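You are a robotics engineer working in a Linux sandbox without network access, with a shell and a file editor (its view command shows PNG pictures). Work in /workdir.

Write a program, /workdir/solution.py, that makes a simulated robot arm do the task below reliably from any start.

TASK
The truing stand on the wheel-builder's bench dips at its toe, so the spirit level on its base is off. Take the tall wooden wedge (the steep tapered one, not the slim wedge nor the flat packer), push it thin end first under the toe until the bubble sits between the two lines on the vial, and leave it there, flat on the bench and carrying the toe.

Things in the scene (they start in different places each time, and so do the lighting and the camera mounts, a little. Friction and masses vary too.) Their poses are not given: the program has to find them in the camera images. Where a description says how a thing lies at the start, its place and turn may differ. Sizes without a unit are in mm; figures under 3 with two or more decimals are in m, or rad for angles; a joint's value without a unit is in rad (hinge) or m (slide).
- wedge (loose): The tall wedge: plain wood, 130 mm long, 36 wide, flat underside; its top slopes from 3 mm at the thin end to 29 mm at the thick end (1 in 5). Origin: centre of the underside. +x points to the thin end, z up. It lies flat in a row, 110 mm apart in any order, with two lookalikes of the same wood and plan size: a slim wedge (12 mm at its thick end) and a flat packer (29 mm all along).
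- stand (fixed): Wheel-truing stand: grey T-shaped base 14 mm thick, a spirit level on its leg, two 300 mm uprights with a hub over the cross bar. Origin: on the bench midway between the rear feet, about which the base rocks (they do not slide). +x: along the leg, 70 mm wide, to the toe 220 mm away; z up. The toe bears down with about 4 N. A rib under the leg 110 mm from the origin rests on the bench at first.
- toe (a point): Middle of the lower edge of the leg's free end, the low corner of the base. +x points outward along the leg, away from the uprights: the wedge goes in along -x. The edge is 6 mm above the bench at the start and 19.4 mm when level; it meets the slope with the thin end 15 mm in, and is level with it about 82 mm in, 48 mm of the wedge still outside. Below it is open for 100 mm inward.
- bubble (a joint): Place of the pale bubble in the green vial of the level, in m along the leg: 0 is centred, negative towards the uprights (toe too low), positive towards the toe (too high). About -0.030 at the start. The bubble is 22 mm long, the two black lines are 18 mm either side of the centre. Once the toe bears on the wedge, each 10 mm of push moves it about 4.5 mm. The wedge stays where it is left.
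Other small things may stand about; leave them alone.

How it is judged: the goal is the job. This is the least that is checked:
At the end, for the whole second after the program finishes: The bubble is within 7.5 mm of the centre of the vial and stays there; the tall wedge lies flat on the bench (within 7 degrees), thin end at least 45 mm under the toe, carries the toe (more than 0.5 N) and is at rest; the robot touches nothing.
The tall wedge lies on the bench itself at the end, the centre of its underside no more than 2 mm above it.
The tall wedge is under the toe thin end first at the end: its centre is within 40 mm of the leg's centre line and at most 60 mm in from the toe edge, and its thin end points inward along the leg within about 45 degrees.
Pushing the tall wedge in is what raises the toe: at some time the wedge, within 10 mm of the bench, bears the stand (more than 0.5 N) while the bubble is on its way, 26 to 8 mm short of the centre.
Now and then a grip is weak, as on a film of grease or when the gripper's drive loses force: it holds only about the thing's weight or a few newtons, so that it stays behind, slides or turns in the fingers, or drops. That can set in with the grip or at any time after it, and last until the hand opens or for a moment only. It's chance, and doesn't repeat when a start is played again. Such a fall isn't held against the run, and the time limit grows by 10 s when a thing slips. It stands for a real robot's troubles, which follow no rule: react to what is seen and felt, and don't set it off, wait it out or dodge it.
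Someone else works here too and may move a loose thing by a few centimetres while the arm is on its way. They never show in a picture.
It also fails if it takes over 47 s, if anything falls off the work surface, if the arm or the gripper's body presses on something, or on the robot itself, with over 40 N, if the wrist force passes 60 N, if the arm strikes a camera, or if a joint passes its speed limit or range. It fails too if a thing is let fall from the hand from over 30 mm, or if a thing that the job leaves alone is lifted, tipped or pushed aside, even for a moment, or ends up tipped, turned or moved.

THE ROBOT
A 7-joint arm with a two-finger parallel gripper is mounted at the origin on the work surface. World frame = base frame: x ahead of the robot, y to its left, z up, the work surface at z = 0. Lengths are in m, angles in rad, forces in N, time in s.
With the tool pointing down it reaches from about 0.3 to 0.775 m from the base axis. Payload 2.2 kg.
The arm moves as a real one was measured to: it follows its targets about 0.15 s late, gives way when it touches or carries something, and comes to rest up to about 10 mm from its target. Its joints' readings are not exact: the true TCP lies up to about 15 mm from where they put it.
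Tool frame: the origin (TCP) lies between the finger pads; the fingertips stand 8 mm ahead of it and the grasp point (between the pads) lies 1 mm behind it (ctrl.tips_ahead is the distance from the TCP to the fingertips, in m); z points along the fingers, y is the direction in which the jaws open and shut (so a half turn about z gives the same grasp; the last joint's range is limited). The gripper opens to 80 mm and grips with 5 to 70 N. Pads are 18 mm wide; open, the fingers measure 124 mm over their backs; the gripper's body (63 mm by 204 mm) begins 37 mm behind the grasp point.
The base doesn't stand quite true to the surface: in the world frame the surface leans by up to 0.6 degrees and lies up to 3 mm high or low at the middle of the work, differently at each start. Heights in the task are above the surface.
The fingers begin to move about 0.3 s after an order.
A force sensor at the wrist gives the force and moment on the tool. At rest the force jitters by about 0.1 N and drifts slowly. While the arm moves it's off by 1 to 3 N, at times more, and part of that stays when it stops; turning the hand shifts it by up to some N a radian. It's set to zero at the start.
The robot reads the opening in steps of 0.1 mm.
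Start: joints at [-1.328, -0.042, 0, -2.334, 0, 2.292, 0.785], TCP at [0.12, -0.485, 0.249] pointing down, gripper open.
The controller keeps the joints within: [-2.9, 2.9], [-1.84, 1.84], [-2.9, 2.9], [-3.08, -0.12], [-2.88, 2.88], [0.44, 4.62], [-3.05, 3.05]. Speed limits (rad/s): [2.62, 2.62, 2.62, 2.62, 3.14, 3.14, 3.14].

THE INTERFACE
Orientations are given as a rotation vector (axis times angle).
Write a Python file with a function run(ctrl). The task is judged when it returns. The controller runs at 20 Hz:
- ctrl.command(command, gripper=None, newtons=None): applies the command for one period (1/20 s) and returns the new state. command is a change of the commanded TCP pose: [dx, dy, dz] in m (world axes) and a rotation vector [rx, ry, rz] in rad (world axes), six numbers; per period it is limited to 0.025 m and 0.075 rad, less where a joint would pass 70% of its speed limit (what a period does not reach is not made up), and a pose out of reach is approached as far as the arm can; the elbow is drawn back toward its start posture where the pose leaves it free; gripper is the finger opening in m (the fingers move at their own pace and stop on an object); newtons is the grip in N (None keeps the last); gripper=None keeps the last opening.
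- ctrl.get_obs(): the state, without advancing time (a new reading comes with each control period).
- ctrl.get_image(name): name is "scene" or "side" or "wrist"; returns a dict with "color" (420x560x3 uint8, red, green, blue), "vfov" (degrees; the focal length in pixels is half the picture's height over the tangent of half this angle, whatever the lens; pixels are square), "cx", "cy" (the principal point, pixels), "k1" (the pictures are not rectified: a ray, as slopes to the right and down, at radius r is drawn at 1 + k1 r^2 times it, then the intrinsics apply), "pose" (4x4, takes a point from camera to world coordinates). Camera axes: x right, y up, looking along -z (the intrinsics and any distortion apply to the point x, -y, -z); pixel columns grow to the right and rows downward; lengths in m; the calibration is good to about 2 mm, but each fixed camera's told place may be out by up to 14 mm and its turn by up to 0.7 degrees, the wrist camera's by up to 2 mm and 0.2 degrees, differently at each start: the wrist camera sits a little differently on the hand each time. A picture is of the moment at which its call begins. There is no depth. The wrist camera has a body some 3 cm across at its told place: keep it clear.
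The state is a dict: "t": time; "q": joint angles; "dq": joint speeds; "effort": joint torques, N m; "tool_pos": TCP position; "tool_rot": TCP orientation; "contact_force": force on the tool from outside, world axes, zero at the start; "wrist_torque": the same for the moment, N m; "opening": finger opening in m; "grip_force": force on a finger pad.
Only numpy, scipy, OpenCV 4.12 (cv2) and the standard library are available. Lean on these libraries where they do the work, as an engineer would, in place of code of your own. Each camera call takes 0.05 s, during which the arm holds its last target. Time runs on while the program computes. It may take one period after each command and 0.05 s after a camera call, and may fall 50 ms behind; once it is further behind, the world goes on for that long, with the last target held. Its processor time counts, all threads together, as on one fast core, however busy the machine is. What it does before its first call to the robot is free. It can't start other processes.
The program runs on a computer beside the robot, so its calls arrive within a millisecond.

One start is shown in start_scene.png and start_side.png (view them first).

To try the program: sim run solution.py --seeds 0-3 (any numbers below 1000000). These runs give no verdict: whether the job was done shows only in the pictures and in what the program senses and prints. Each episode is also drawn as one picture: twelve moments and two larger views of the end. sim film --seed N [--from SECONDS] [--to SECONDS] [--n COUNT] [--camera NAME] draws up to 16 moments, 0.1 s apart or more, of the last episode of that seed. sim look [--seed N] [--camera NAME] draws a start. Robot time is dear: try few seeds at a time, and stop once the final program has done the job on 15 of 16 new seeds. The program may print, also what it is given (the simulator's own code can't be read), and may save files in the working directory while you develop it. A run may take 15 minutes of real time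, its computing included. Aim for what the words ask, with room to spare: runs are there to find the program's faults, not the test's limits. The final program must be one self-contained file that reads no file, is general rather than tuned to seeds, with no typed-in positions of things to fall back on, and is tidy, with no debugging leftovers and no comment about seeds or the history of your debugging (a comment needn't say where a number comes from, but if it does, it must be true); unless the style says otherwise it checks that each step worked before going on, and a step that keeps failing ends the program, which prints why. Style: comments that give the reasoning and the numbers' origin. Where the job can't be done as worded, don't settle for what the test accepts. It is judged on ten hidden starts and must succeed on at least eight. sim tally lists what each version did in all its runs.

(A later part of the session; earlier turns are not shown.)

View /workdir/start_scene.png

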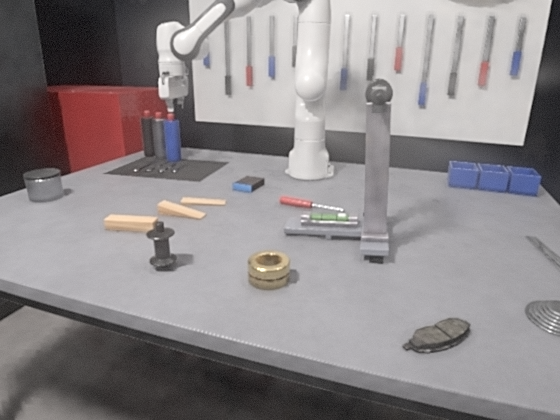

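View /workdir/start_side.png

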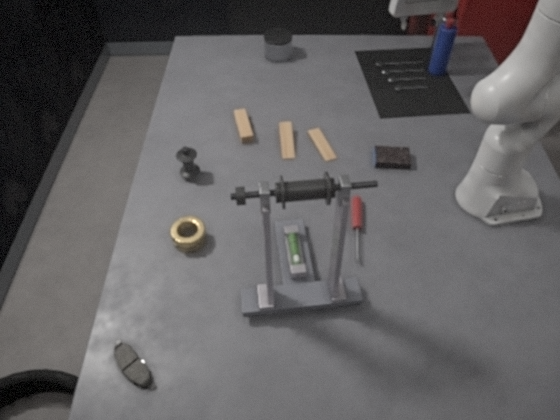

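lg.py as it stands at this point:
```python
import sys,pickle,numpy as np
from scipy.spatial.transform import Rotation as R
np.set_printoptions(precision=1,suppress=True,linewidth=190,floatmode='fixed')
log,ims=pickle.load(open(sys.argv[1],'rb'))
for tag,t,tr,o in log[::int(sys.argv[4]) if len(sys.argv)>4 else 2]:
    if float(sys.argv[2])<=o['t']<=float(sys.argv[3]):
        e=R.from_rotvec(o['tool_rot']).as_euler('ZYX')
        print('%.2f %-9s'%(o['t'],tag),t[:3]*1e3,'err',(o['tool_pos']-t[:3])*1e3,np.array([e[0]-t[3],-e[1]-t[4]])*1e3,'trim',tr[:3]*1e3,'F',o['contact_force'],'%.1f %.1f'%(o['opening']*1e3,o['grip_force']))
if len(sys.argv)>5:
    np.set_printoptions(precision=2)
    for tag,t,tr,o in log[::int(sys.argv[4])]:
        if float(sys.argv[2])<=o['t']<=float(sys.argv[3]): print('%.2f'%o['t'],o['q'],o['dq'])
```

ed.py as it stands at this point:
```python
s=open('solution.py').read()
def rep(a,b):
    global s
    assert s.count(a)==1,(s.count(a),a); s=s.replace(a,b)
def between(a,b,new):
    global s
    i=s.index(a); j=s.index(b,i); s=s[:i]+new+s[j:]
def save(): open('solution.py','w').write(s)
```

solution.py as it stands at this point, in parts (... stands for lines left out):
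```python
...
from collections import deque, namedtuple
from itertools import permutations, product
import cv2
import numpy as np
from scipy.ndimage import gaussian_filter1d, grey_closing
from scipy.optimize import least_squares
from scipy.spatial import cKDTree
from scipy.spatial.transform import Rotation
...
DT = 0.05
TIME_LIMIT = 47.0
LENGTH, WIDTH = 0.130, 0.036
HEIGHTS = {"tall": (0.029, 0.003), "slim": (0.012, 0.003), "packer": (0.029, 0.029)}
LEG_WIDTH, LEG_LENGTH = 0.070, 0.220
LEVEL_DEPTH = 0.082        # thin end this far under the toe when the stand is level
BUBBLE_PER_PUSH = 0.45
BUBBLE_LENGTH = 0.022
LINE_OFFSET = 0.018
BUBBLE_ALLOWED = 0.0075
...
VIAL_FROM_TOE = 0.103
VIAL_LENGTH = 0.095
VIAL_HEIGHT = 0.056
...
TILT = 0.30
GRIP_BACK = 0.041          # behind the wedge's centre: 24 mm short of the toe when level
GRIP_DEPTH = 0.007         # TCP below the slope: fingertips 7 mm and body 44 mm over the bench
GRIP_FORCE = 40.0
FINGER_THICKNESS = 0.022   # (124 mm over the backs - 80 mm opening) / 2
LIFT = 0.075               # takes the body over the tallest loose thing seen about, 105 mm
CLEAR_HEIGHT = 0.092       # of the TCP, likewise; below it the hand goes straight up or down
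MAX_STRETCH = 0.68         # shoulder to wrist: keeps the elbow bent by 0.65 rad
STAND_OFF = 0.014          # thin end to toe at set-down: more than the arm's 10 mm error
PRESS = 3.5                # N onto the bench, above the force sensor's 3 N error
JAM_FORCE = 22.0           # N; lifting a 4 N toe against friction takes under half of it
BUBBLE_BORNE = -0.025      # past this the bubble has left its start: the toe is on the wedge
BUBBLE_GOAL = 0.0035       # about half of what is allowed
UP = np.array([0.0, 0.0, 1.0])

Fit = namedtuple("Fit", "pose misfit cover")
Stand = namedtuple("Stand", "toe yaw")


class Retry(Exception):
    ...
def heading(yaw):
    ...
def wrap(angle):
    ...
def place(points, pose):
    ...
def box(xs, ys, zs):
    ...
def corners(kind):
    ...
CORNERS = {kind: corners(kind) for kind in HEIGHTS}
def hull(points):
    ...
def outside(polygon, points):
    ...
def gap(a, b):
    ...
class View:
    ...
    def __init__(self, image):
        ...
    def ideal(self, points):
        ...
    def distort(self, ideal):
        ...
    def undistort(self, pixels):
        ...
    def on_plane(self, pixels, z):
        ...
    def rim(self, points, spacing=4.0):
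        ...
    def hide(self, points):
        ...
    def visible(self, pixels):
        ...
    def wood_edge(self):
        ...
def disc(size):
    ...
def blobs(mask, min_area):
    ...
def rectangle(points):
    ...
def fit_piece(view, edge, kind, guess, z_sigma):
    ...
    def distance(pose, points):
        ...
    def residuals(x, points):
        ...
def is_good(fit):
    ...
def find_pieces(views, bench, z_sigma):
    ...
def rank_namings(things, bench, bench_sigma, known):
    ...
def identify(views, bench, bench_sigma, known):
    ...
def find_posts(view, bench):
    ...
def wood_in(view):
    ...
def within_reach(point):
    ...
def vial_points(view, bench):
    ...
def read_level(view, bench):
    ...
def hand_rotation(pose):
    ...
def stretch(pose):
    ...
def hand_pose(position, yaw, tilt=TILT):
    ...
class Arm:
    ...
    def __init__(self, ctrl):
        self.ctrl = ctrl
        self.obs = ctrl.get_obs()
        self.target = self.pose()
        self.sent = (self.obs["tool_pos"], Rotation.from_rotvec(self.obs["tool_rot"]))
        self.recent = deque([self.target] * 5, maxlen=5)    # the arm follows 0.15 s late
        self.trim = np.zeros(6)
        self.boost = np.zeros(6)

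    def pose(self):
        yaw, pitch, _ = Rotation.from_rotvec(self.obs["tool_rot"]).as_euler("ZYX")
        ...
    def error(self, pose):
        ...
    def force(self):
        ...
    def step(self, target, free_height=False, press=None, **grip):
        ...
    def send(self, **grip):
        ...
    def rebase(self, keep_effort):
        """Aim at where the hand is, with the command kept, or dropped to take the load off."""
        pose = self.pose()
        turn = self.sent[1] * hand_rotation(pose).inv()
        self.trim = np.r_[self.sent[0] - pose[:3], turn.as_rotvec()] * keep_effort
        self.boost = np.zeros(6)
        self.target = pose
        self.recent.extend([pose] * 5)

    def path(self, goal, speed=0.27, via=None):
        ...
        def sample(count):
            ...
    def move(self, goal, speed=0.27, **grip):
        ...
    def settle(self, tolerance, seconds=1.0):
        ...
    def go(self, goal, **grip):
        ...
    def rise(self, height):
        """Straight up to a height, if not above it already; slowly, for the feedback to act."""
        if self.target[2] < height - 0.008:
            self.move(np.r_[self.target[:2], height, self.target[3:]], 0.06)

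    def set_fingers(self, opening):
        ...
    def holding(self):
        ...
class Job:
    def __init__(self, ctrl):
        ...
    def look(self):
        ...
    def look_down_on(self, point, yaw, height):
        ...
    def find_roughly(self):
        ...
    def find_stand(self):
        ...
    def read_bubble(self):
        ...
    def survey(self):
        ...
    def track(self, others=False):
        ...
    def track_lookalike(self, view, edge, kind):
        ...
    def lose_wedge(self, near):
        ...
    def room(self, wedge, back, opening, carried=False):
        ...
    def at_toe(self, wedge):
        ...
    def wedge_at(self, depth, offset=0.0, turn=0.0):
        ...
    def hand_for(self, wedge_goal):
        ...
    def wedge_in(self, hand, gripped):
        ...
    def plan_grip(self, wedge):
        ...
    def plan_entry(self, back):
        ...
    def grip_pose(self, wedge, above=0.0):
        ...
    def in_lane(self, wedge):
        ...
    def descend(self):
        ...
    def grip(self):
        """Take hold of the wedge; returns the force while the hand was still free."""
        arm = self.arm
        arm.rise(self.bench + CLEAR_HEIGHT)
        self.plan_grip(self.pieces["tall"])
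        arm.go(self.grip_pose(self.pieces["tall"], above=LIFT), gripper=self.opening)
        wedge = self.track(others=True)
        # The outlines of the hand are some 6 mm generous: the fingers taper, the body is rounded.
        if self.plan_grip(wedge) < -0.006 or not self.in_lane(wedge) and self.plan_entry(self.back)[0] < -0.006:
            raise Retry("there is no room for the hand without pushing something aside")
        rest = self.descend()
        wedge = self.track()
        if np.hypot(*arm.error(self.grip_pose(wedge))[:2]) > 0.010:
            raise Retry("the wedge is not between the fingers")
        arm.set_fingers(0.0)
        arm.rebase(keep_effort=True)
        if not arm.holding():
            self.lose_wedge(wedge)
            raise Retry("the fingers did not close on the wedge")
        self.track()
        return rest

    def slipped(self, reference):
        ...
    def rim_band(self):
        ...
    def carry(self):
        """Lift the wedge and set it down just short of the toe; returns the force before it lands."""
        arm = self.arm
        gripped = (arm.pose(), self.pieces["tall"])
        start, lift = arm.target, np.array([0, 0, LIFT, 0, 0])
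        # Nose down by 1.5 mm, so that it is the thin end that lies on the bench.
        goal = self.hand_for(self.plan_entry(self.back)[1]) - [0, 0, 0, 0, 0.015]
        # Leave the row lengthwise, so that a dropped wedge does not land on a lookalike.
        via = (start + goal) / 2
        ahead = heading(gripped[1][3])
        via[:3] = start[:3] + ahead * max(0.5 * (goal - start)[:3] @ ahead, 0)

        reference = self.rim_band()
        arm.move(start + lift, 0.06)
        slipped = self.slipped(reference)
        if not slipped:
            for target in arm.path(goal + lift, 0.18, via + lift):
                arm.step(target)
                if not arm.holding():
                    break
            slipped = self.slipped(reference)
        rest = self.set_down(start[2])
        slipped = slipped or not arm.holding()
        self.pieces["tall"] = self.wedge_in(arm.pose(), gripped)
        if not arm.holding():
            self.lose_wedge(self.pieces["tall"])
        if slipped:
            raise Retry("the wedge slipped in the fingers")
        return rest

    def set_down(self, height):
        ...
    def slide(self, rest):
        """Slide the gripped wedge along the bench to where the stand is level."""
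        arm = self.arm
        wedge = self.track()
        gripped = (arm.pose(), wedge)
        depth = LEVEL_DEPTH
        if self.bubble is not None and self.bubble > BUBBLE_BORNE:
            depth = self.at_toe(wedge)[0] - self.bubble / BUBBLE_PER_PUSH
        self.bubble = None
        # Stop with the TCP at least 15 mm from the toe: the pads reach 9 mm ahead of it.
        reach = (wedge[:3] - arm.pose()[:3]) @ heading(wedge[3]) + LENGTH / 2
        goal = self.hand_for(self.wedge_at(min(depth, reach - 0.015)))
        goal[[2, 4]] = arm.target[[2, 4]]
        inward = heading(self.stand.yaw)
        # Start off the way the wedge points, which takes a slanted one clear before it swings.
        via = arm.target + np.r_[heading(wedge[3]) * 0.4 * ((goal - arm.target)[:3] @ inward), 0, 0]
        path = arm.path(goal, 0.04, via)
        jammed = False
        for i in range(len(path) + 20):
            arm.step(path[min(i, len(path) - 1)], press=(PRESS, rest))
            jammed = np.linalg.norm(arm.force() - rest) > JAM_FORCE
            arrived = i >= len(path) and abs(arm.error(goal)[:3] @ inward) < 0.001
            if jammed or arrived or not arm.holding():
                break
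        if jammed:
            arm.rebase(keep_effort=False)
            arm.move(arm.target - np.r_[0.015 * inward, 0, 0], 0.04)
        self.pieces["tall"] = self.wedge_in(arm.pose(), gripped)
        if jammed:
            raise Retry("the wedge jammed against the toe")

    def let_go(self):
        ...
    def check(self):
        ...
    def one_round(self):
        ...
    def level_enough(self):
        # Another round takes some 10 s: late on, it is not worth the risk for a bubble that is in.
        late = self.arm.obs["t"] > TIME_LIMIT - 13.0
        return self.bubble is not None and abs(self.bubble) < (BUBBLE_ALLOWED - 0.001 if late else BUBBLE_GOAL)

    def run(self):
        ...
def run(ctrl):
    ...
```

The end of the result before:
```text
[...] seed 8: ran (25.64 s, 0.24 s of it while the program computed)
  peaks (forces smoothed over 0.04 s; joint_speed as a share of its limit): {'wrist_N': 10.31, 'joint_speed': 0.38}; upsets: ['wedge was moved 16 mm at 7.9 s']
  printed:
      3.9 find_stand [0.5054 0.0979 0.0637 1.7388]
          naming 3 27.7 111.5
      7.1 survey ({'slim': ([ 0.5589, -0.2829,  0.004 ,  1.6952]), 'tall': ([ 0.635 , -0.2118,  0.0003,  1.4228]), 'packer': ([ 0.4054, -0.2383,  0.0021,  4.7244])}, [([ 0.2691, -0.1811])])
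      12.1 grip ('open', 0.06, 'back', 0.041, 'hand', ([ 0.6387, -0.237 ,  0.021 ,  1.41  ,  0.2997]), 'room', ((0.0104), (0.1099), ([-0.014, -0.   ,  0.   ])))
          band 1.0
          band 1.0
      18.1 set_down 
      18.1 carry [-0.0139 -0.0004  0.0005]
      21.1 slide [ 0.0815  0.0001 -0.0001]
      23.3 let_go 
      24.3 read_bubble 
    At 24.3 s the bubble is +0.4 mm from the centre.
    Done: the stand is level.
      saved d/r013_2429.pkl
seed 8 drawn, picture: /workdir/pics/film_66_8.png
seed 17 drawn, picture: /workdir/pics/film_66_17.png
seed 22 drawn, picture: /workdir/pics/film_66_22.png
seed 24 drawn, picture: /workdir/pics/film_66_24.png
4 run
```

```bash
cd /workdir; cat > cmp.py <<'E'
# first side picture against the film's last one
import sys,glob,cv2,numpy as np,pickle
L=[]
for a in sys.argv[1:]:
    r,f=a.split(':'); log,ims=pickle.load(open(glob.glob('d/r%03d*'%int(r))[0],'rb'))
    s=cv2.resize(ims[0]['color'][...,::-1],(600,450)); e=cv2.imread('pics/film_%s.png'%f)[675:]
    L.append(np.hstack([s,e[:,600:],e[:,:600]]))
cv2.imwrite('z.png',np.vstack(L))
E
python3 cmp.py 11:66_22 14:66_17 12:66_24 13:66_8; python3 lg.py d/r014* 11.3 23.2 4 | cut -c1-175;python3 lg.py d/r012* 16 21 4
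```

View /workdir/z.png

```text
11.37 grip      [ 525.0 -281.9   15.0] err [ 1.2 -0.1  6.0] [-4.6 -2.3] trim [ 5.1 -2.9  2.8] F [ 0.2 -0.6 -0.0] 59.8 0.0
11.57 grip      [ 525.0 -281.9   15.0] err [1.2 0.0 6.1] [-4.4 -2.2] trim [ 5.1 -2.9  2.8] F [ 0.0 -0.6 -0.0] 40.4 0.0
11.87 carry     [ 526.2 -281.8   21.3] err [ 0.0  0.0 -0.3] [ 0.0 -0.0] trim [ 3.9 -3.0 -3.3] F [ 0.1 -0.6 -0.3] 35.7 39.8
12.07 carry     [ 526.2 -281.8   27.7] err [ 0.2 -0.0 -6.5] [ 0.2 -0.1] trim [ 3.8 -3.0 -3.2] F [ 0.1 -0.9 -0.6] 35.7 39.8
12.27 carry     [ 526.2 -281.8   41.1] err [  3.7  -1.7 -16.9] [ 2.1 -3.6] trim [ 2.2 -2.4  0.2] F [-0.2  0.5 -1.5] 35.7 39.8
12.47 carry     [ 526.2 -281.8   58.5] err [  8.5  -4.8 -19.3] [  7.4 -12.3] trim [-3.3  0.7  5.9] F [ 0.9 -0.7 -0.7] 35.8 30.0
12.67 carry     [ 526.2 -281.8   76.0] err [  5.1  -2.5 -11.9] [ 8.2 -1.8] trim [-8.0  3.2  4.9] F [ 0.2 -0.9  0.4] 35.7 40.0
12.87 carry     [ 526.2 -281.8   89.4] err [ 0.2  0.4 -9.1] [3.6 0.6] trim [-6.9  2.2  2.6] F [ 0.4  0.1 -0.4] 35.7 40.0
13.07 carry     [ 526.2 -281.8   95.8] err [ 0.4  0.3 -6.3] [ 1.8 -2.0] trim [-6.2  1.5  4.5] F [ 0.2 -0.7  0.0] 35.7 40.0
13.32 set_down  [ 526.2 -281.8   96.0] err [-0.0  0.3  0.5] [ 1.2 -0.2] trim [-6.4  1.4  4.5] F [-0.1 -0.7 -0.2] 35.7 40.0
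13.52 set_down  [ 526.2 -281.8   84.6] err [-1.0  0.8 11.2] [0.8 1.4] trim [-5.9  1.1  4.3] F [ 0.6 -0.1 -0.2] 35.7 40.0
13.72 set_down  [ 526.2 -281.8   69.4] err [-5.7  3.9 18.6] [-2.2 11.2] trim [-2.6 -1.1  4.3] F [-0.0 -0.5  0.1] 35.7 40.0
13.92 set_down  [ 526.2 -281.8   54.2] err [-6.2  3.3 18.3] [-8.0  9.2] trim [ 2.4 -4.2  4.3] F [-0.4  0.1 -1.0] 35.7 40.0
14.12 set_down  [ 526.2 -281.8   39.0] err [-3.0  0.1 18.1] [-12.7   1.4] trim [ 3.9 -3.8  4.3] F [ 0.2 -1.5 -0.7] 35.7 40.0
14.32 set_down  [ 526.2 -281.8   28.4] err [-1.9  0.3 13.9] [-13.7   2.1] trim [ 4.4 -3.1  4.3] F [-0.3 -0.2 -1.1] 35.7 40.0
14.52 set_down  [ 526.2 -281.8   24.0] err [-0.6  0.5  8.9] [-7.3  0.9] trim [ 4.6 -3.8  4.3] F [ 0.6 -0.8 -1.3] 35.7 40.0
14.72 set_down  [ 526.2 -281.8   20.8] err [ 0.2 -0.2  9.4] [-3.3 -0.6] trim [ 4.2 -3.5  4.3] F [-0.3 -0.3 -0.4] 35.7 40.0
14.92 set_down  [ 526.2 -281.8   17.6] err [ 0.1 -0.2 11.5] [-1.8 -0.4] trim [ 4.1 -3.4  4.3] F [-0.3 -0.7  1.5] 35.7 40.0
15.12 let_go    [ 526.4 -282.1   28.4] err [ 0.0 -0.0 -0.3] [0.4 0.0] trim [0.0 0.0 0.0] F [-0.0 -1.2  4.1] 35.7 40.0
15.32 let_go    [ 526.4 -282.1   28.4] err [ 0.2 -0.0 -0.3] [0.7 0.0] trim [0.0 0.0 0.0] F [-0.8 -0.7  3.9] 35.7 40.0
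15.52 let_go    [ 526.4 -282.1   28.4] err [ 0.2 -0.0 -0.3] [0.7 0.1] trim [0.0 0.0 0.0] F [-0.0 -0.2 -0.1] 46.6 0.0
15.72 let_go    [ 526.4 -282.1   28.4] err [ 0.2 -0.0 -0.3] [0.7 0.0] trim [0.0 0.0 0.0] F [ 0.0 -0.4 -0.2] 64.4 0.0
15.92 let_go    [ 526.4 -282.1   28.4] err [ 0.2 -0.0 -0.3] [0.7 0.0] trim [0.0 0.0 0.0] F [-0.1 -0.4 -0.2] 66.0 0.0
16.12 let_go    [ 526.4 -282.1   33.3] err [ 0.2  0.0 -5.2] [0.8 0.1] trim [-0.2  0.0  0.3] F [-0.1 -0.4  0.2] 66.0 0.0
16.32 let_go    [ 526.4 -282.1   46.4] err [  1.5  -0.5 -15.6] [ 2.3 -2.5] trim [-0.6 -0.0  3.1] F [-0.4  0.0 -1.5] 66.0 0.0
16.52 let_go    [ 526.4 -282.1   64.0] err [  6.0  -3.5 -15.8] [  8.2 -10.9] trim [-4.5  2.2  6.3] F [ 0.5 -1.0 -0.9] 66.0 0.0
16.72 let_go    [ 526.4 -282.1   81.0] err [  2.9  -1.9 -10.6] [ 6.6 -1.5] trim [-7.6  4.2  4.0] F [-0.2 -0.1  0.5] 66.0 0.0
16.92 let_go    [ 526.4 -282.1   92.3] err [-0.3  0.3 -8.3] [ 2.7 -0.2] trim [-6.2  3.4  3.3] F [ 0.4 -0.0  0.2] 66.0 0.0
17.12 let_go    [ 526.4 -282.1   95.1] err [ 0.2  0.2 -2.1] [ 1.5 -1.8] trim [-5.7  3.0  4.5] F [ 0.2 -0.1 -0.0] 66.0 0.0
17.32 grip      [ 525.9 -281.9   95.2] err [ 0.3  0.3 -0.1] [-0.7 -1.1] trim [-6.0  2.8  3.7] F [-0.1 -0.6 -0.3] 66.0 0.0
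17.52 grip      [ 525.1 -281.6   95.3] err [-0.0  0.2 -0.9] [-4.1 -1.0] trim [-5.4  2.4  4.3] F [-0.1 -0.0 -0.2] 66.0 0.0
17.72 grip      [ 525.1 -281.6   95.3] err [-0.1  0.2 -0.9] [-4.4 -0.8] trim [-5.4  2.4  4.9] F [-0.2 -0.1 -0.1] 66.0 0.0
17.97 grip      [ 525.7 -284.4   89.0] err [-0.9  2.8  5.5] [ 6.9 -0.4] trim [-5.3  2.2  4.7] F [ 0.0  0.5 -0.4] 66.0 0.0
18.22 grip      [ 525.7 -284.4   80.6] err [-4.3  1.8 10.9] [0.9 3.9] trim [-3.4  0.9  4.6] F [-0.1 -0.9 -0.1] 66.0 0.0
18.42 grip      [ 525.7 -284.4   72.2] err [-6.1  3.2 13.4] [-1.5 10.5] trim [ 0.9 -0.9  4.6] F [-0.5 -0.1  0.2] 66.0 0.0
18.67 grip      [ 525.8 -284.2   63.8] err [-3.7  0.7 12.6] [-6.1  5.5] trim [ 3.8 -2.1  4.6] F [-0.3 -0.6  0.7] 66.0 0.0
18.87 grip      [ 525.8 -284.2   55.4] err [-2.1  0.4 14.0] [-7.4  4.4] trim [ 4.3 -1.5  4.6] F [-0.2 -0.2  0.2] 66.0 0.0
19.12 grip      [ 525.6 -283.9   48.6] err [-1.2  0.8 11.3] [-6.3  3.7] trim [ 4.8 -2.4  4.6] F [ 0.2 -0.6 -0.6] 66.0 0.0
19.32 grip      [ 525.6 -283.9   43.4] err [-0.6  0.1 11.8] [-8.1  1.8] trim [ 5.0 -2.4  4.6] F [-0.3 -0.0  0.5] 66.0 0.0
19.57 grip      [ 525.7 -283.7   38.2] err [-0.4  0.2 11.7] [-7.1  1.5] trim [ 5.1 -2.4  4.6] F [ 0.3 -0.7  0.2] 66.0 0.0
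19.82 grip      [ 525.7 -283.7   33.0] err [-0.4  0.3 10.9] [-3.4  1.1] trim [ 5.2 -2.6  4.6] F [-0.0 -0.2 -0.0] 66.0 0.0
20.02 grip      [ 525.6 -283.5   27.8] err [-0.1 -0.1 12.0] [-1.4  0.8] trim [ 5.3 -2.6  4.6] F [-0.7 -0.5 -0.3] 66.0 0.0
20.27 grip      [ 525.4 -283.1   22.6] err [-0.0 -0.3 11.1] [-1.9  0.8] trim [ 5.4 -2.6  4.6] F [ 0.3 -0.2  0.4] 66.0 0.0
20.47 grip      [ 525.4 -283.1   17.4] err [ 0.1 -0.0 12.3] [-1.4  0.7] trim [ 5.3 -2.7  4.6] F [-0.0 -0.3  0.4] 66.0 0.0
20.67 grip      [ 525.4 -283.1   12.2] err [-0.2  0.1 12.3] [-0.9  0.7] trim [ 5.4 -2.7  4.6] F [-0.1  0.0  0.3] 66.0 0.0
20.92 grip      [ 525.4 -283.1   12.2] err [ 0.3 -0.0  7.6] [-0.8  0.8] trim [ 5.4 -2.7  4.6] F [ 0.0 -0.5  0.1] 66.0 0.0
21.12 grip      [ 525.4 -283.1   12.2] err [ 1.0 -0.4  8.1] [-0.3  0.1] trim [ 5.4 -2.7  4.6] F [ 0.0 -0.5  0.0] 59.8 0.0
21.32 grip      [ 525.4 -283.1   12.2] err [ 1.1 -0.3  8.1] [-0.3  0.1] trim [ 5.4 -2.7  4.6] F [-0.1 -0.5  0.2] 40.4 0.0
21.62 carry     [ 526.5 -283.4   20.6] err [ 0.0  0.0 -0.3] [0.0 0.0] trim [ 4.3 -2.4 -3.5] F [ 0.0 -0.3  0.0] 35.9 5.3
21.82 carry     [ 526.5 -283.4   26.9] err [ 0.4 -0.1 -6.4] [ 0.3 -0.4] trim [ 4.3 -2.4 -3.4] F [-0.4 -0.4 -0.2] 35.9 2.1
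22.02 carry     [ 526.5 -283.4   40.4] err [  4.1  -1.8 -16.7] [ 2.8 -4.9] trim [ 2.3 -1.6 -0.2] F [-0.5  0.0 -1.3] 35.9 2.1
22.22 carry     [ 526.5 -283.4   57.8] err [  8.2  -4.1 -19.3] [  9.1 -11.9] trim [-3.2  1.3  5.6] F [ 0.4 -0.5 -0.8] 35.6 2.1
22.42 carry     [ 526.5 -283.4   75.2] err [  5.8  -1.5 -11.4] [18.0 -2.8] trim [-8.0  2.9  4.3] F [-0.9 -0.8  0.5] 2.7 0.0
22.62 carry     [ 526.5 -283.4   88.7] err [ 0.2  0.3 -9.2] [11.3 -0.3] trim [-7.2  1.9  1.8] F [-0.4 -0.1 -0.4] 0.4 0.0
22.82 carry     [ 526.5 -283.4   95.0] err [ 0.2  0.2 -6.5] [ 4.6 -1.6] trim [-6.1  1.6  4.2] F [ 0.1 -0.1  0.1] 0.4 0.0
23.02 set_down  [ 526.5 -283.4   95.3] err [0.3 0.5 0.4] [ 2.9 -0.1] trim [-6.5  1.4  4.7] F [ 0.3 -0.1  0.7] 0.4 0.0
16.19 set_down  [623.8 -69.4  14.6] err [0.3 0.1 9.4] [ 0.4 -0.3] trim [7.2 1.1 3.4] F [ 0.2 -0.5  1.7] 35.7 39.9
16.39 set_down  [623.8 -69.4  11.4] err [ 0.7  0.1 11.9] [1.3 0.1] trim [6.5 1.0 3.4] F [-0.3 -1.1  4.1] 35.7 40.0
16.64 slide     [623.9 -69.0  10.6] err [ 0.8 -0.4 11.7] [ 1.1 -0.2] trim [5.9 1.1 4.0] F [ 0.1 -0.7  4.8] 35.7 40.0
16.84 slide     [624.2 -67.1  10.6] err [ 0.6 -2.1 11.7] [1.2 0.0] trim [5.4 1.3 4.9] F [ 0.2 -1.7  4.6] 35.7 40.0
17.04 slide     [624.7 -63.8  10.6] err [ 0.5 -3.0 11.9] [3.4 2.4] trim [4.9 1.8 5.3] F [ 0.4 -1.1  2.7] 35.7 40.0
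17.24 slide     [625.6 -59.1  10.6] err [-0.1 -3.9 11.7] [5.6 6.4] trim [4.6 1.7 5.3] F [ 0.4 -1.1  2.8] 35.7 40.0
17.44 slide     [626.8 -53.0  10.6] err [-0.5 -5.6 11.7] [7.8 8.3] trim [4.4 2.2 5.0] F [-0.2 -1.5  3.0] 35.7 40.0
17.64 slide     [628.4 -45.7  10.6] err [-0.8 -4.7 11.8] [2.8 7.3] trim [4.2 2.1 4.9] F [ 0.2 -0.6  2.9] 35.7 40.0
17.84 slide     [630.5 -37.3  10.6] err [-1.7 -4.9 11.9] [-5.8  6.6] trim [4.1 0.5 5.0] F [ 0.2 -2.0  3.1] 35.7 40.0
18.04 slide     [632.9 -28.1  10.6] err [ -3.0 -11.3  12.1] [-13.8   5.8] trim [4.8 2.7 4.9] F [-0.6 -5.0  2.4] 35.7 40.0
18.24 slide     [635.7 -18.5  10.6] err [-2.0 -8.1 12.1] [-14.4   5.5] trim [5.3 5.6 4.7] F [ 0.1 -4.3  1.8] 35.7 40.0
18.44 slide     [638.8  -8.7  10.6] err [-0.8 -4.0 12.2] [-13.6   1.9] trim [4.0 1.7 4.3] F [-0.5 -3.2  4.2] 35.7 40.0
18.64 slide     [641.9   0.7  10.6] err [-1.2 -9.9 12.2] [-19.1  -1.7] trim [3.0 2.5 4.8] F [ 0.2 -3.8  3.8] 35.7 40.0
18.84 slide     [644.9   9.3  10.6] err [-1.1 -8.0 12.3] [-15.6  -1.6] trim [2.6 5.8 5.1] F [-0.0 -3.5  4.1] 35.7 40.0
19.04 slide     [647.5  16.7  10.6] err [-0.8 -2.9 12.5] [-10.7  -0.9] trim [1.9 3.2 5.4] F [ 0.2 -3.9  2.9] 35.7 40.0
19.24 slide     [649.6  22.5  10.6] err [-1.5 -5.7 12.7] [-14.6  -0.6] trim [1.8 3.0 5.7] F [ 0.4 -3.8  3.7] 35.7 40.0
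19.44 slide     [651.1  26.4  10.6] err [-1.0 -4.4 12.8] [-11.9  -0.8] trim [2.2 5.7 5.9] F [ 0.4 -3.4  4.1] 35.7 40.0
19.64 slide     [651.7  28.1  10.6] err [ 0.4  1.0 12.8] [-3.4 -0.6] trim [1.7 4.0 6.1] F [ 0.6 -3.2  3.7] 35.7 40.0
19.84 slide     [651.7  28.1  10.6] err [ 0.5  1.3 12.8] [-2.8  0.0] trim [1.3 2.8 6.4] F [ 0.1 -2.6  3.3] 35.7 40.0
20.04 slide     [651.7  28.1  10.6] err [ 0.5  1.3 12.9] [-2.8  0.1] trim [1.0 2.2 6.5] F [ 0.3 -2.1  3.3] 35.7 40.0
20.24 slide     [651.7  28.1  10.6] err [ 0.5  1.2 12.8] [-2.8  0.0] trim [0.8 1.5 6.6] F [ 0.3 -1.6  3.5] 35.7 40.0
20.44 slide     [651.7  28.1  10.6] err [ 0.5  1.2 12.8] [-2.8 -0.0] trim [0.5 0.8 6.8] F [ 0.5 -1.0  3.3] 35.7 40.0
20.64 slide     [651.7  28.1  10.6] err [ 0.5  1.2 12.8] [-2.9 -0.0] trim [0.2 0.2 6.9] F [ 0.7 -0.6  3.3] 35.7 40.0
20.84 let_go    [652.2  29.3  23.4] err [ 0.0 -0.0  0.0] [-0.0 -0.0] trim [0.0 0.0 0.0] F [ 0.1 -0.4  3.2] 35.7 40.0
```

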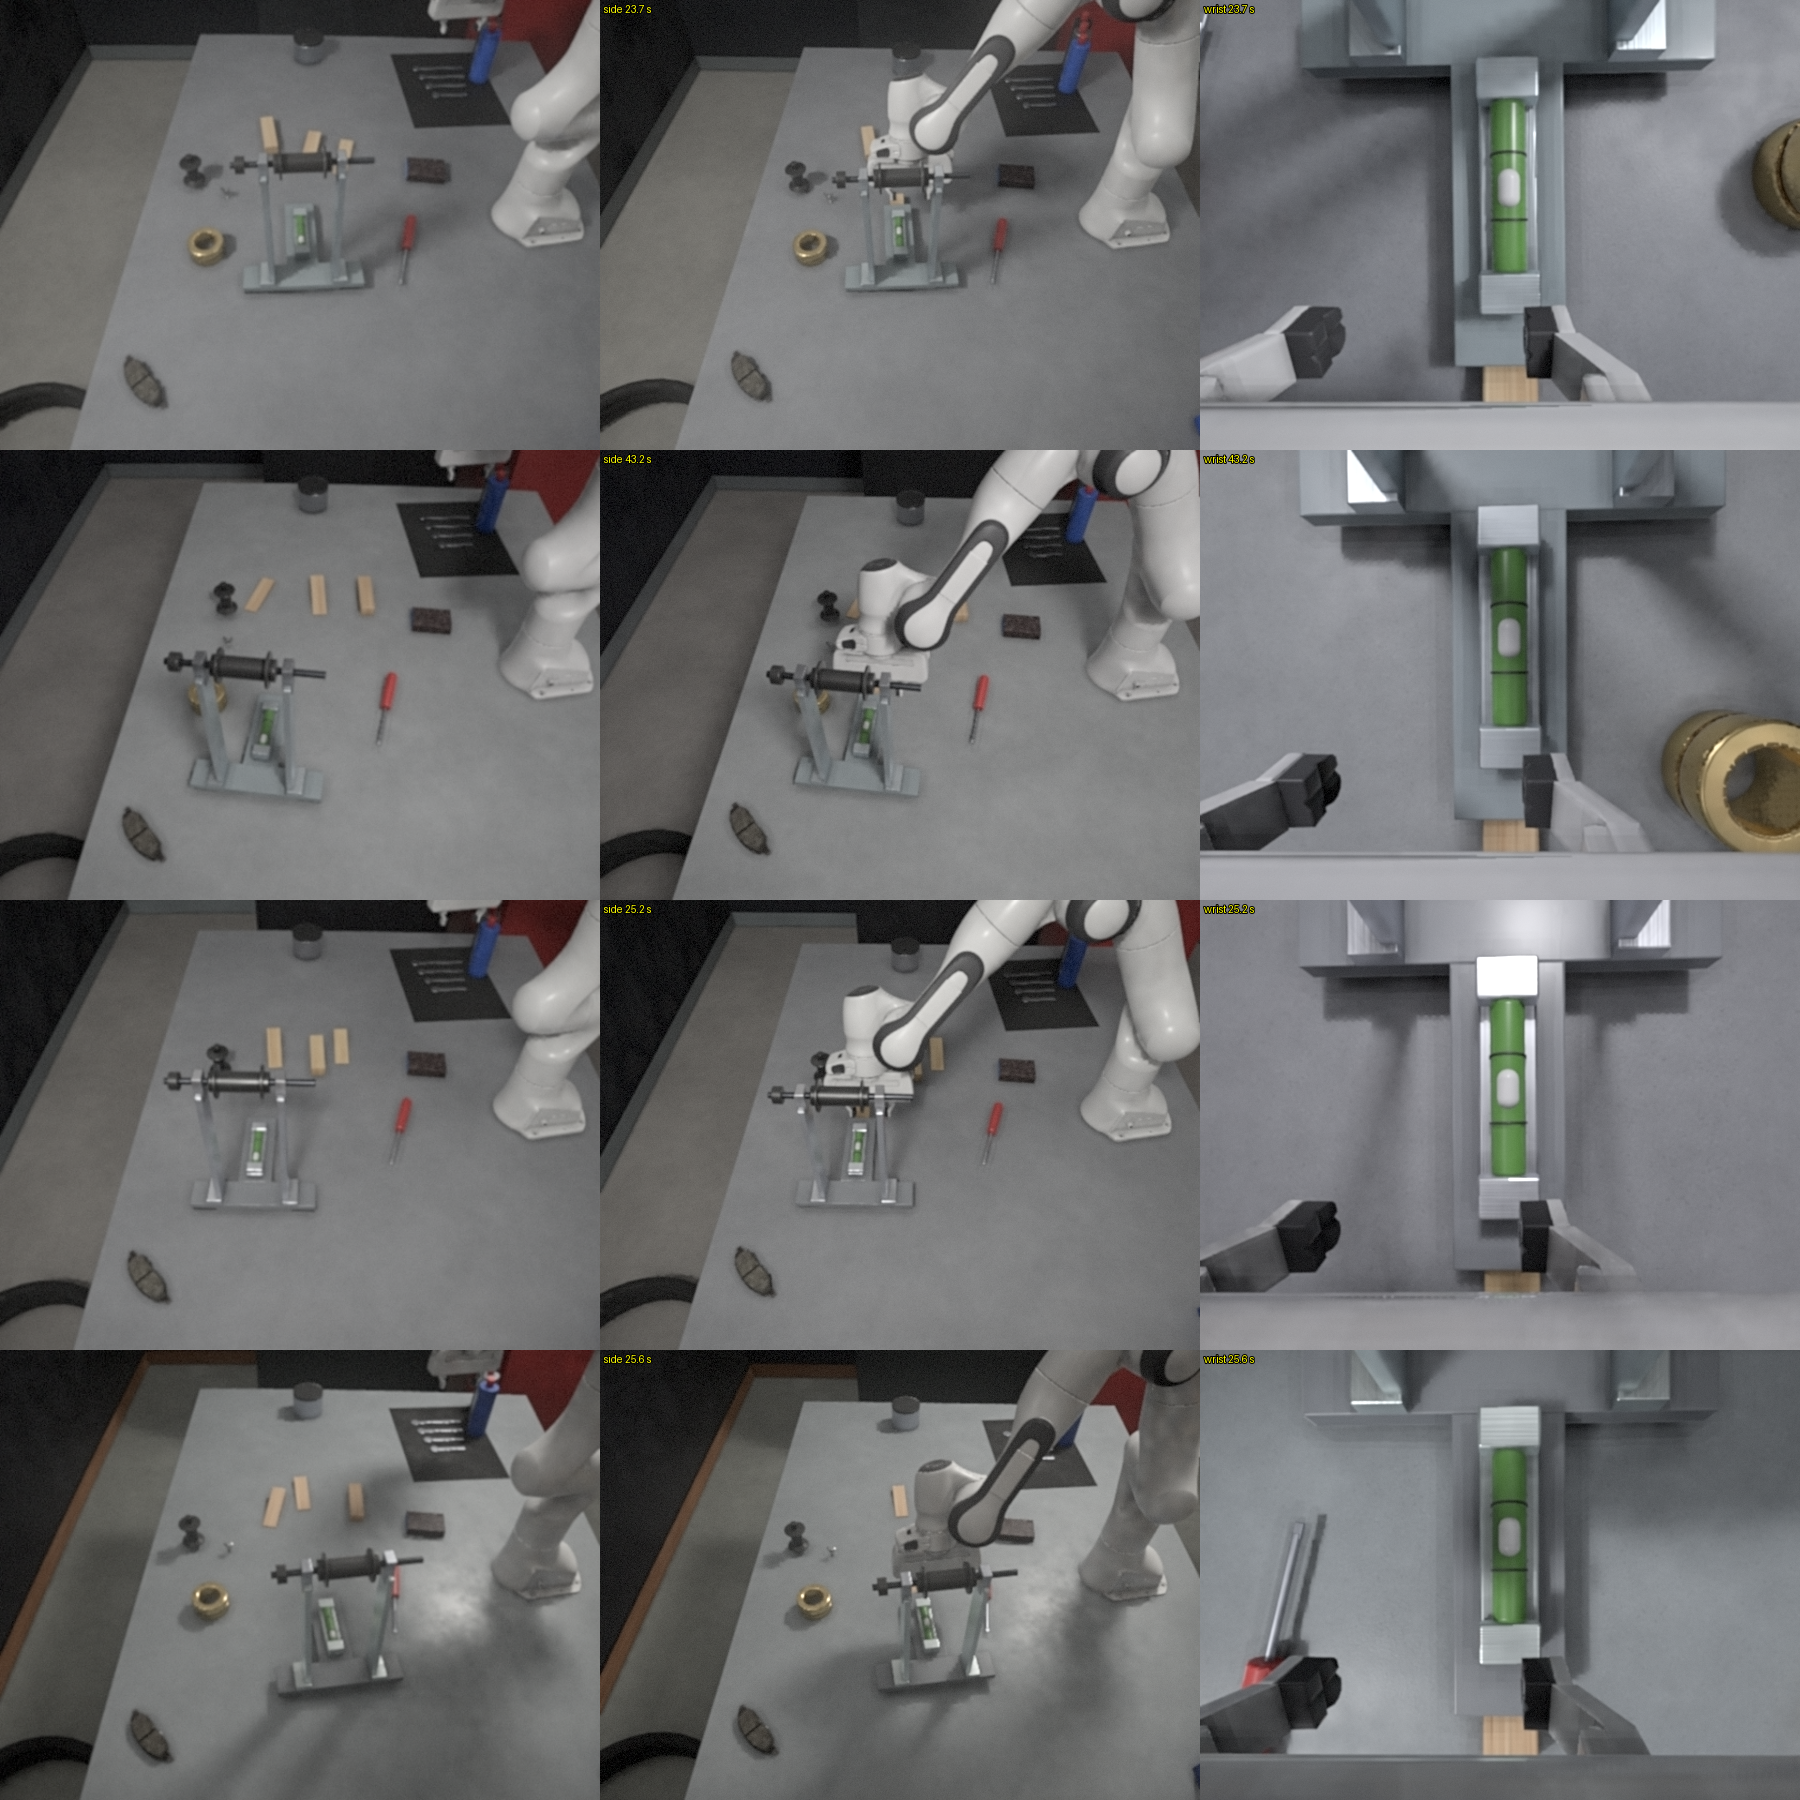

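```bash
cd /workdir; python3 - <<'E'
from ed import *
rep("        self.boost = np.zeros(6)\n\n    def pose","        self.boost = np.zeros(6)\n        self.lowering_trim = np.zeros(6)\n\n    def pose")
rep('''        if self.target[2] < height - 0.008:
''','''        if self.target[2] < height - 0.008:
            # Friction reverses with the motion, so going up takes the opposite trim to going down.
            self.trim = -self.lowering_trim
''')
rep('''        arm.rebase(keep_effort=True)
''','''        arm.rebase(keep_effort=True)
        arm.lowering_trim = np.clip(arm.trim, -0.007, 0.007)
''')
rep("        arm.move(start + lift, 0.06)\n","        arm.rise(start[2] + LIFT)\n")
rep("@ inward) < 0.001","@ inward) < 0.002")
rep("TIME_LIMIT - 13.0","TIME_LIMIT - 15.0")
rep("BUBBLE_GOAL = 0.0035 ","BUBBLE_GOAL = 0.004  ")
save()
E
mk(){ cat solution.py dbg_tail.py > $1.py; cat >> $1.py; }
mk fa <<'E'
VIAL_FROM_TOE += .02
E
mk fb <<'E'
VIAL_FROM_TOE -= .009
_fs=Job.find_stand
BUBBLE_GOAL=.003
E
mk fc <<'E'
_c=Rec.command
def c(s,cmd,**k):
    s.n=getattr(s,'n',0)+(s.tag=='carry')
    if s.n==36: k=dict(gripper=.044)
    if s.n==41: k=dict(gripper=0.); s.n+=1
    return _c(s,cmd,**k)
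Rec.command=c
E
mk fd <<'E'
_c=Rec.command
def c(s,cmd,**k):
    s.n=getattr(s,'n',0)+(s.tag=='slide')
    if s.n==24: k=dict(gripper=.0375)
    return _c(s,cmd,**k)
Rec.command=c
E
for a in fa:9 fb:10 fc:11 fd:12; do sim run ${a%:*}.py --seeds ${a#*:} | sed 's/np.float64//g; s/array//g'; done
```

```text
seed 9: stopped at 47.00 s: out of time (47.0 s, 0.68 s of it while the program computed)
  peaks (forces smoothed over 0.04 s; joint_speed as a share of its limit): {'wrist_N': 8.74, 'joint_speed': 0.48}; upsets: ['wedge was moved 22 mm at 6.3 s']
  printed:
      3.6 find_stand [0.6297 0.1427 0.0625 1.7274]
          naming 3 143.7 151.0
          naming 3 24.5 98.7
      8.2 survey ({'packer': ([ 0.619 , -0.224 ,  0.0037,  4.5285]), 'slim': ([ 0.5396, -0.21  ,  0.0036,  1.156 ]), 'tall': ([ 0.41  , -0.2211,  0.0052,  1.3796])}, [([ 0.7726, -0.1678]), ([ 0.2633, -0.168 ]), ([ 0.7776, -0.1631]), ([ 0.2829, -0.1686])])
          track [ 0.4119 -0.2162  0.005   1.3867] 1.81 1.0
          track [ 0.4119 -0.2164  0.0053  1.3866] 1.62 1.0
          track [ 0.4119 -0.2166  0.0056  1.3855] 1.63 0.93
          track [ 0.4122 -0.2174  0.007   1.3872] 2.11 0.88
          track [ 0.4138 -0.2169  0.0065  1.4037] 1.69 0.96
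      13.6 grip ('open', 0.066, 'back', 0.041, 'hand', ([ 0.4059, -0.2569,  0.0214,  1.3823,  0.3058]), 'room', ((0.0222), (0.1085), ([-0.014, -0.   ,  0.   ])))
          band 1.0
          band 1.0
      20.2 set_down 
      20.2 carry [-0.0142  0.0001  0.0033]
          track [0.6421 0.0644 0.0055 1.7329] 1.7 0.96
      23.2 slide [0.0833 0.     0.    ]
      25.4 let_go 
      26.4 read_bubble 
    At 26.4 s the bubble is -7.8 mm from the centre.
          track [0.6298 0.1424 0.0055 1.7113] 0.72 0.55
      27.5 grip ('open', 0.066, 'back', (0.041), 'hand', ([0.6391, 0.1086, 0.0986, 1.733 , 0.3052]), 'room', '')
      27.6 let_go 
    At 27.6 s the wedge is not where it was.
          naming 1 20.6 51.2
      29.7 survey ({'packer': ([ 0.619 , -0.224 ,  0.0037,  4.5285]), 'slim': ([ 0.5425, -0.2042,  0.0038,  1.1833]), 'tall': ([0.6284, 0.1585, 0.0045, 1.7259])}, [([ 0.7726, -0.1678]), ([ 0.2633, -0.168 ]), ([ 0.7776, -0.1631]), ([ 0.2829, -0.1686])])
          track [0.6284 0.1655 0.0055 1.6966] 2.01 0.5
      32.9 grip ('open', 0.066, 'back', (0.042893106122110454), 'hand', ([0.6334, 0.1188, 0.046 , 1.7176, 0.294 ]), 'room', '')
      34.0 let_go 
    At 34.0 s the wedge is not where it was.
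          naming 1 16.7 48.0
      36.1 survey ({'packer': ([ 0.619 , -0.224 ,  0.0037,  4.5285]), 'slim': ([ 0.5425, -0.2042,  0.0038,  1.1833]), 'tall': ([0.6286, 0.1589, 0.0051, 1.7239])}, [([ 0.7726, -0.1678]), ([ 0.2633, -0.168 ]), ([ 0.7776, -0.1631]), ([ 0.2829, -0.1686])])
          track [0.6285 0.1612 0.0055 1.6991] 1.67 1.0
          track [0.6274 0.1648 0.0055 1.7137] 1.41 0.52
      39.3 grip ('open', 0.066, 'back', (0.04289681093891983), 'hand', ([0.6334, 0.119 , 0.046 , 1.7145, 0.2947]), 'room', '')
      40.4 let_go 
    At 40.4 s the wedge is not where it was.
          naming 1 17.2 48.7
      42.5 survey ({'packer': ([ 0.619 , -0.224 ,  0.0037,  4.5285]), 'slim': ([ 0.5425, -0.2042,  0.0038,  1.1833]), 'tall': ([0.6285, 0.159 , 0.005 , 1.7284])}, [([ 0.7726, -0.1678]), ([ 0.2633, -0.168 ]), ([ 0.7776, -0.1631]), ([ 0.2829, -0.1686])])
          track [0.6284 0.1613 0.0055 1.7045] 1.76 1.0
          track [0.6279 0.1618 0.0055 1.7109] 1.35 0.95
          track [0.6281 0.1654 0.0055 1.7017] 1.84 0.49
      45.7 grip ('open', 0.066, 'back', (0.0429582657838967), 'hand', ([0.6334, 0.1189, 0.046 , 1.7177, 0.2948]), 'room', '')
      46.8 let_go 
    At 46.8 s the wedge is not where it was.
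      47.0 survey ({'packer': ([ 0.619 , -0.224 ,  0.0037,  4.5285]), 'slim': ([ 0.5425, -0.2042,  0.0038,  1.1833])}, [([ 0.7726, -0.1678]), ([ 0.2633, -0.168 ]), ([ 0.7776, -0.1631]), ([ 0.2829, -0.1686])])
      saved d/r015_4697.pkl
seed 9 drawn, picture: /workdir/pics/film_67_9.png
1 run
seed 10: stopped at 47.00 s: out of time (47.0 s, 0.97 s of it while the program computed)
  peaks (forces smoothed over 0.04 s; joint_speed as a share of its limit): {'wrist_N': 4.64, 'joint_speed': 0.69}
  printed:
      3.8 find_stand [0.5045 0.0106 0.0625 1.385 ]
          naming 3 27.6 100.8
      6.3 survey ({'tall': ([ 0.5393, -0.2096,  0.0051,  1.5552]), 'packer': ([ 0.4396, -0.1963,  0.0026,  4.5457]), 'slim': ([ 0.6164, -0.2126,  0.0055,  1.5595])}, [([ 0.7745, -0.1306]), ([ 0.2888, -0.1766])])
      11.4 grip ('open', 0.055, 'back', 0.041, 'hand', ([ 0.5399, -0.2503,  0.0194,  1.5507,  0.3001]), 'room', ((0.0116), (0.0174), ([-0.0193, -0.012 ,  0.3   ])))
          band 1.0
          band 1.0
      15.6 set_down 
      15.6 carry [-0.0193 -0.0125  0.2971]
          track [ 0.5202 -0.0752  0.0169  1.7171] 0.79 0.77
      15.6 slide 
      17.6 let_go 
    At 17.6 s the wedge is not where it was.
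          naming 3 126.5 168.5
      19.6 survey ({'packer': ([ 0.4421, -0.1972,  0.0013,  4.5468]), 'slim': ([ 0.6193, -0.2111,  0.0076,  1.5599]), 'tall': ([ 0.5205, -0.0813,  0.0189,  4.886 ])}, [([ 0.7745, -0.1306]), ([ 0.2888, -0.1766])])
          track [ 0.5269 -0.0763  0.016   4.8621] 1.82 0.8
      23.5 grip ('open', 0.066, 'back', 0.041, 'hand', ([ 0.514 , -0.0402,  0.0925, -1.2415,  0.3029]), 'room', '')
      23.6 let_go 
    At 23.6 s the wedge is not where it was.
          naming 3 185.8 232.1
      28.4 survey ({'packer': ([ 0.4416, -0.1979,  0.001 ,  1.4067]), 'slim': ([ 0.62  , -0.1572,  0.0033,  1.5566]), 'tall': ([ 0.52  , -0.082 ,  0.0179,  4.8923])}, [([ 0.7745, -0.1306]), ([ 0.2888, -0.1766])])
          track [ 0.5265 -0.0759  0.0135  4.8665] 1.77 0.89
          track [ 0.5263 -0.0762  0.0162  4.8663] 1.73 0.91
          track [ 0.5263 -0.0766  0.0167  4.8624] 2.03 0.87
          track [ 0.5265 -0.0771  0.0157  4.8523] 2.31 0.77
      33.6 grip ('open', 0.066, 'back', 0.041, 'hand', ([ 0.5191, -0.036 ,  0.0664, -1.116 ,  0.3021]), 'room', '')
      34.5 let_go 
    At 34.5 s the wedge is not where it was.
          naming 3 296.9 322.6
      39.3 survey ({'packer': ([ 0.6157, -0.2107,  0.0121,  4.7062]), 'slim': ([ 0.4425, -0.1972,  0.0153,  4.5511]), 'tall': ([ 0.519 , -0.0765,  0.0208,  1.6675])}, [([ 0.7745, -0.1306]), ([ 0.2888, -0.1766])])
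          track [ 0.5218 -0.0722  0.0155  1.7169] 1.61 0.93
          track [ 0.5218 -0.0721  0.0152  1.7173] 1.61 0.94
          track [ 0.5217 -0.0719  0.0152  1.7177] 1.59 0.94
          track [ 0.5217 -0.0718  0.0151  1.7203] 1.64 0.94
          track [ 0.5217 -0.0718  0.0148  1.7196] 1.61 0.93
          track [ 0.5217 -0.0714  0.0146  1.7227] 1.78 0.94
          track [ 0.521  -0.0696  0.0104  1.7312] 2.1 0.88
          track [ 0.5208 -0.0689  0.0102  1.7324] 1.71 0.85
      45.7 grip ('open', 0.055, 'back', 0.041, 'hand', ([ 0.5286, -0.11  ,  0.0321,  2.0416,  0.3001]), 'room', '')
      47.0 let_go 
    At 47.0 s the fingers did not close on the wedge.
      47.0 survey ({'packer': ([ 0.6157, -0.2107,  0.0121,  4.7062]), 'slim': ([ 0.4425, -0.1972,  0.0153,  4.5511])}, [([ 0.7745, -0.1306]), ([ 0.2888, -0.1766])])
      saved d/r016_4696.pkl
seed 10 drawn, picture: /workdir/pics/film_68_10.png
1 run
seed 11: ran (42.8 s, 0.5 s of it while the program computed)
  peaks (forces smoothed over 0.04 s; joint_speed as a share of its limit): {'wrist_N': 9.58, 'joint_speed': 0.48}
  printed:
      3.9 find_stand [0.4374 0.0082 0.0573 1.3187]
          naming 3 28.4 111.2
      6.8 survey ({'tall': ([ 0.4292, -0.2575, -0.002 ,  1.7506]), 'slim': ([ 0.5209, -0.2781,  0.0025,  1.3738]), 'packer': ([ 0.6133, -0.2201,  0.0007,  4.6618])}, [([ 0.804 , -0.1979]), ([ 0.2754, -0.1786])])
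      11.8 grip ('open', 0.055, 'back', 0.041, 'hand', ([ 0.4389, -0.2959,  0.0153,  1.754 ,  0.2996]), 'room', ((0.0076), (0.0211), ([-0.0167, -0.    ,  0.15  ])))
          band 0.513
      15.2 set_down 
      15.2 carry [-0.1971 -0.0317  0.4395]
      17.2 let_go 
    At 17.2 s the wedge slipped in the fingers.
      21.5 grip ('open', 0.055, 'back', 0.041, 'hand', ([ 0.44  , -0.2964,  0.0148,  1.7472,  0.2979]), 'room', ((0.0071), (0.0211), ([-0.0167, -0.    ,  0.15  ])))
          not holding
      23.1 set_down 
      23.1 carry 
      23.1 let_go 
    At 23.1 s the wedge slipped in the fingers.
          naming 3 24.7 127.3
      25.2 survey ({'slim': ([ 0.5199, -0.2771,  0.0019,  1.3775]), 'packer': ([ 0.6141, -0.2187, -0.0021,  4.6698]), 'tall': ([ 0.4301, -0.2571,  0.    ,  1.7477])}, [([ 0.804 , -0.1979]), ([ 0.2754, -0.1786])])
      30.2 grip ('open', 0.055, 'back', 0.041, 'hand', ([ 0.4399, -0.2964,  0.0157,  1.7346,  0.3004]), 'room', ((0.0069), (0.0211), ([-0.0167, -0.    ,  0.15  ])))
          band 1.0
          band 1.0
      35.1 set_down 
      35.1 carry [-0.0164 -0.0005  0.1498]
      38.2 slide [ 0.0827 -0.0004 -0.0006]
      40.5 let_go 
      41.5 read_bubble 
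    At 41.5 s the bubble is +1.0 mm from the centre.
    Done: the stand is level.
      saved d/r017_4145.pkl
seed 11 drawn, picture: /workdir/pics/film_69_11.png
1 run
seed 12: ran (57.87 s, 0.62 s of it while the program computed)
  peaks (forces smoothed over 0.04 s; joint_speed as a share of its limit): {'wrist_N': 17.72, 'joint_speed': 0.63}
  printed:
      3.9 find_stand [0.429  0.2036 0.0649 1.4048]
          naming 3 129.5 196.7
      7.5 survey ({'tall': ([ 0.5376, -0.2582,  0.0131,  1.7503]), 'packer': ([ 0.6296, -0.2472,  0.0092,  4.4983]), 'slim': ([ 0.4127, -0.1954,  0.006 ,  1.6036])}, [([ 0.7956, -0.2108]), ([ 0.2623, -0.1763]), ([ 0.3375, -0.0856])])
      12.5 grip ('open', 0.05, 'back', 0.041, 'hand', ([ 0.5452, -0.2986,  0.0251,  1.7269,  0.299 ]), 'room', ((0.0066), (0.106), ([-0.014,  0.   ,  0.   ])))
          not holding
      14.1 set_down 
      14.1 carry 
      14.1 let_go 
    At 14.1 s the wedge slipped in the fingers.
          naming 3 106.7 219.9
      16.2 survey ({'packer': ([ 0.629 , -0.2482,  0.0076,  4.4956]), 'slim': ([ 0.4117, -0.1963,  0.0058,  1.6007]), 'tall': ([ 0.5407, -0.2636,  0.011 ,  1.7438])}, [([ 0.7956, -0.2108]), ([ 0.2623, -0.1763]), ([ 0.3375, -0.0856])])
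      21.0 grip ('open', 0.045, 'back', 0.041, 'hand', ([ 0.549 , -0.3023,  0.0252,  1.7136,  0.2993]), 'room', ((0.0052), (0.106), ([-0.014,  0.   ,  0.   ])))
          band 0.499
      24.5 set_down 
      24.5 carry [-0.3781 -0.168   0.3158]
      26.4 let_go 
    At 26.4 s the wedge slipped in the fingers.
      30.6 grip ('open', 0.045, 'back', 0.041, 'hand', ([ 0.5496, -0.3032,  0.0243,  1.7035,  0.3015]), 'room', ((0.0048), (0.106), ([-0.014,  0.   ,  0.   ])))
          band 1.0
          band 1.0
      37.0 set_down 
      37.0 carry [-0.0139 -0.0013 -0.0054]
      40.5 slide [ 0.0838 -0.0007  0.0035]
      42.8 let_go 
      43.8 read_bubble 
    At 43.8 s the bubble is -28.6 mm from the centre.
          naming 1 25.5 46.9
      46.3 survey ({'packer': ([ 0.63  , -0.2464,  0.0092,  4.498 ]), 'slim': ([ 0.4104, -0.195 ,  0.0032,  1.5863]), 'tall': ([0.4226, 0.155 , 0.005 , 1.3995])}, [([ 0.7956, -0.2108]), ([ 0.2623, -0.1763]), ([ 0.3375, -0.0856])])
      51.2 grip ('open', 0.066, 'back', (0.041), 'hand', ([0.4164, 0.1167, 0.0214, 1.3884, 0.3059]), 'room', ((0.137), (0.106), ([-0.014,  0.   ,  0.   ])))
      53.3 slide [ 0.0815 -0.0003  0.0001]
      55.5 let_go 
      56.5 read_bubble 
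    At 56.5 s the bubble is +0.4 mm from the centre.
    Done: the stand is level.
      saved d/r018_5651.pkl
seed 12 drawn, picture: /workdir/pics/film_70_12.png
1 run
```

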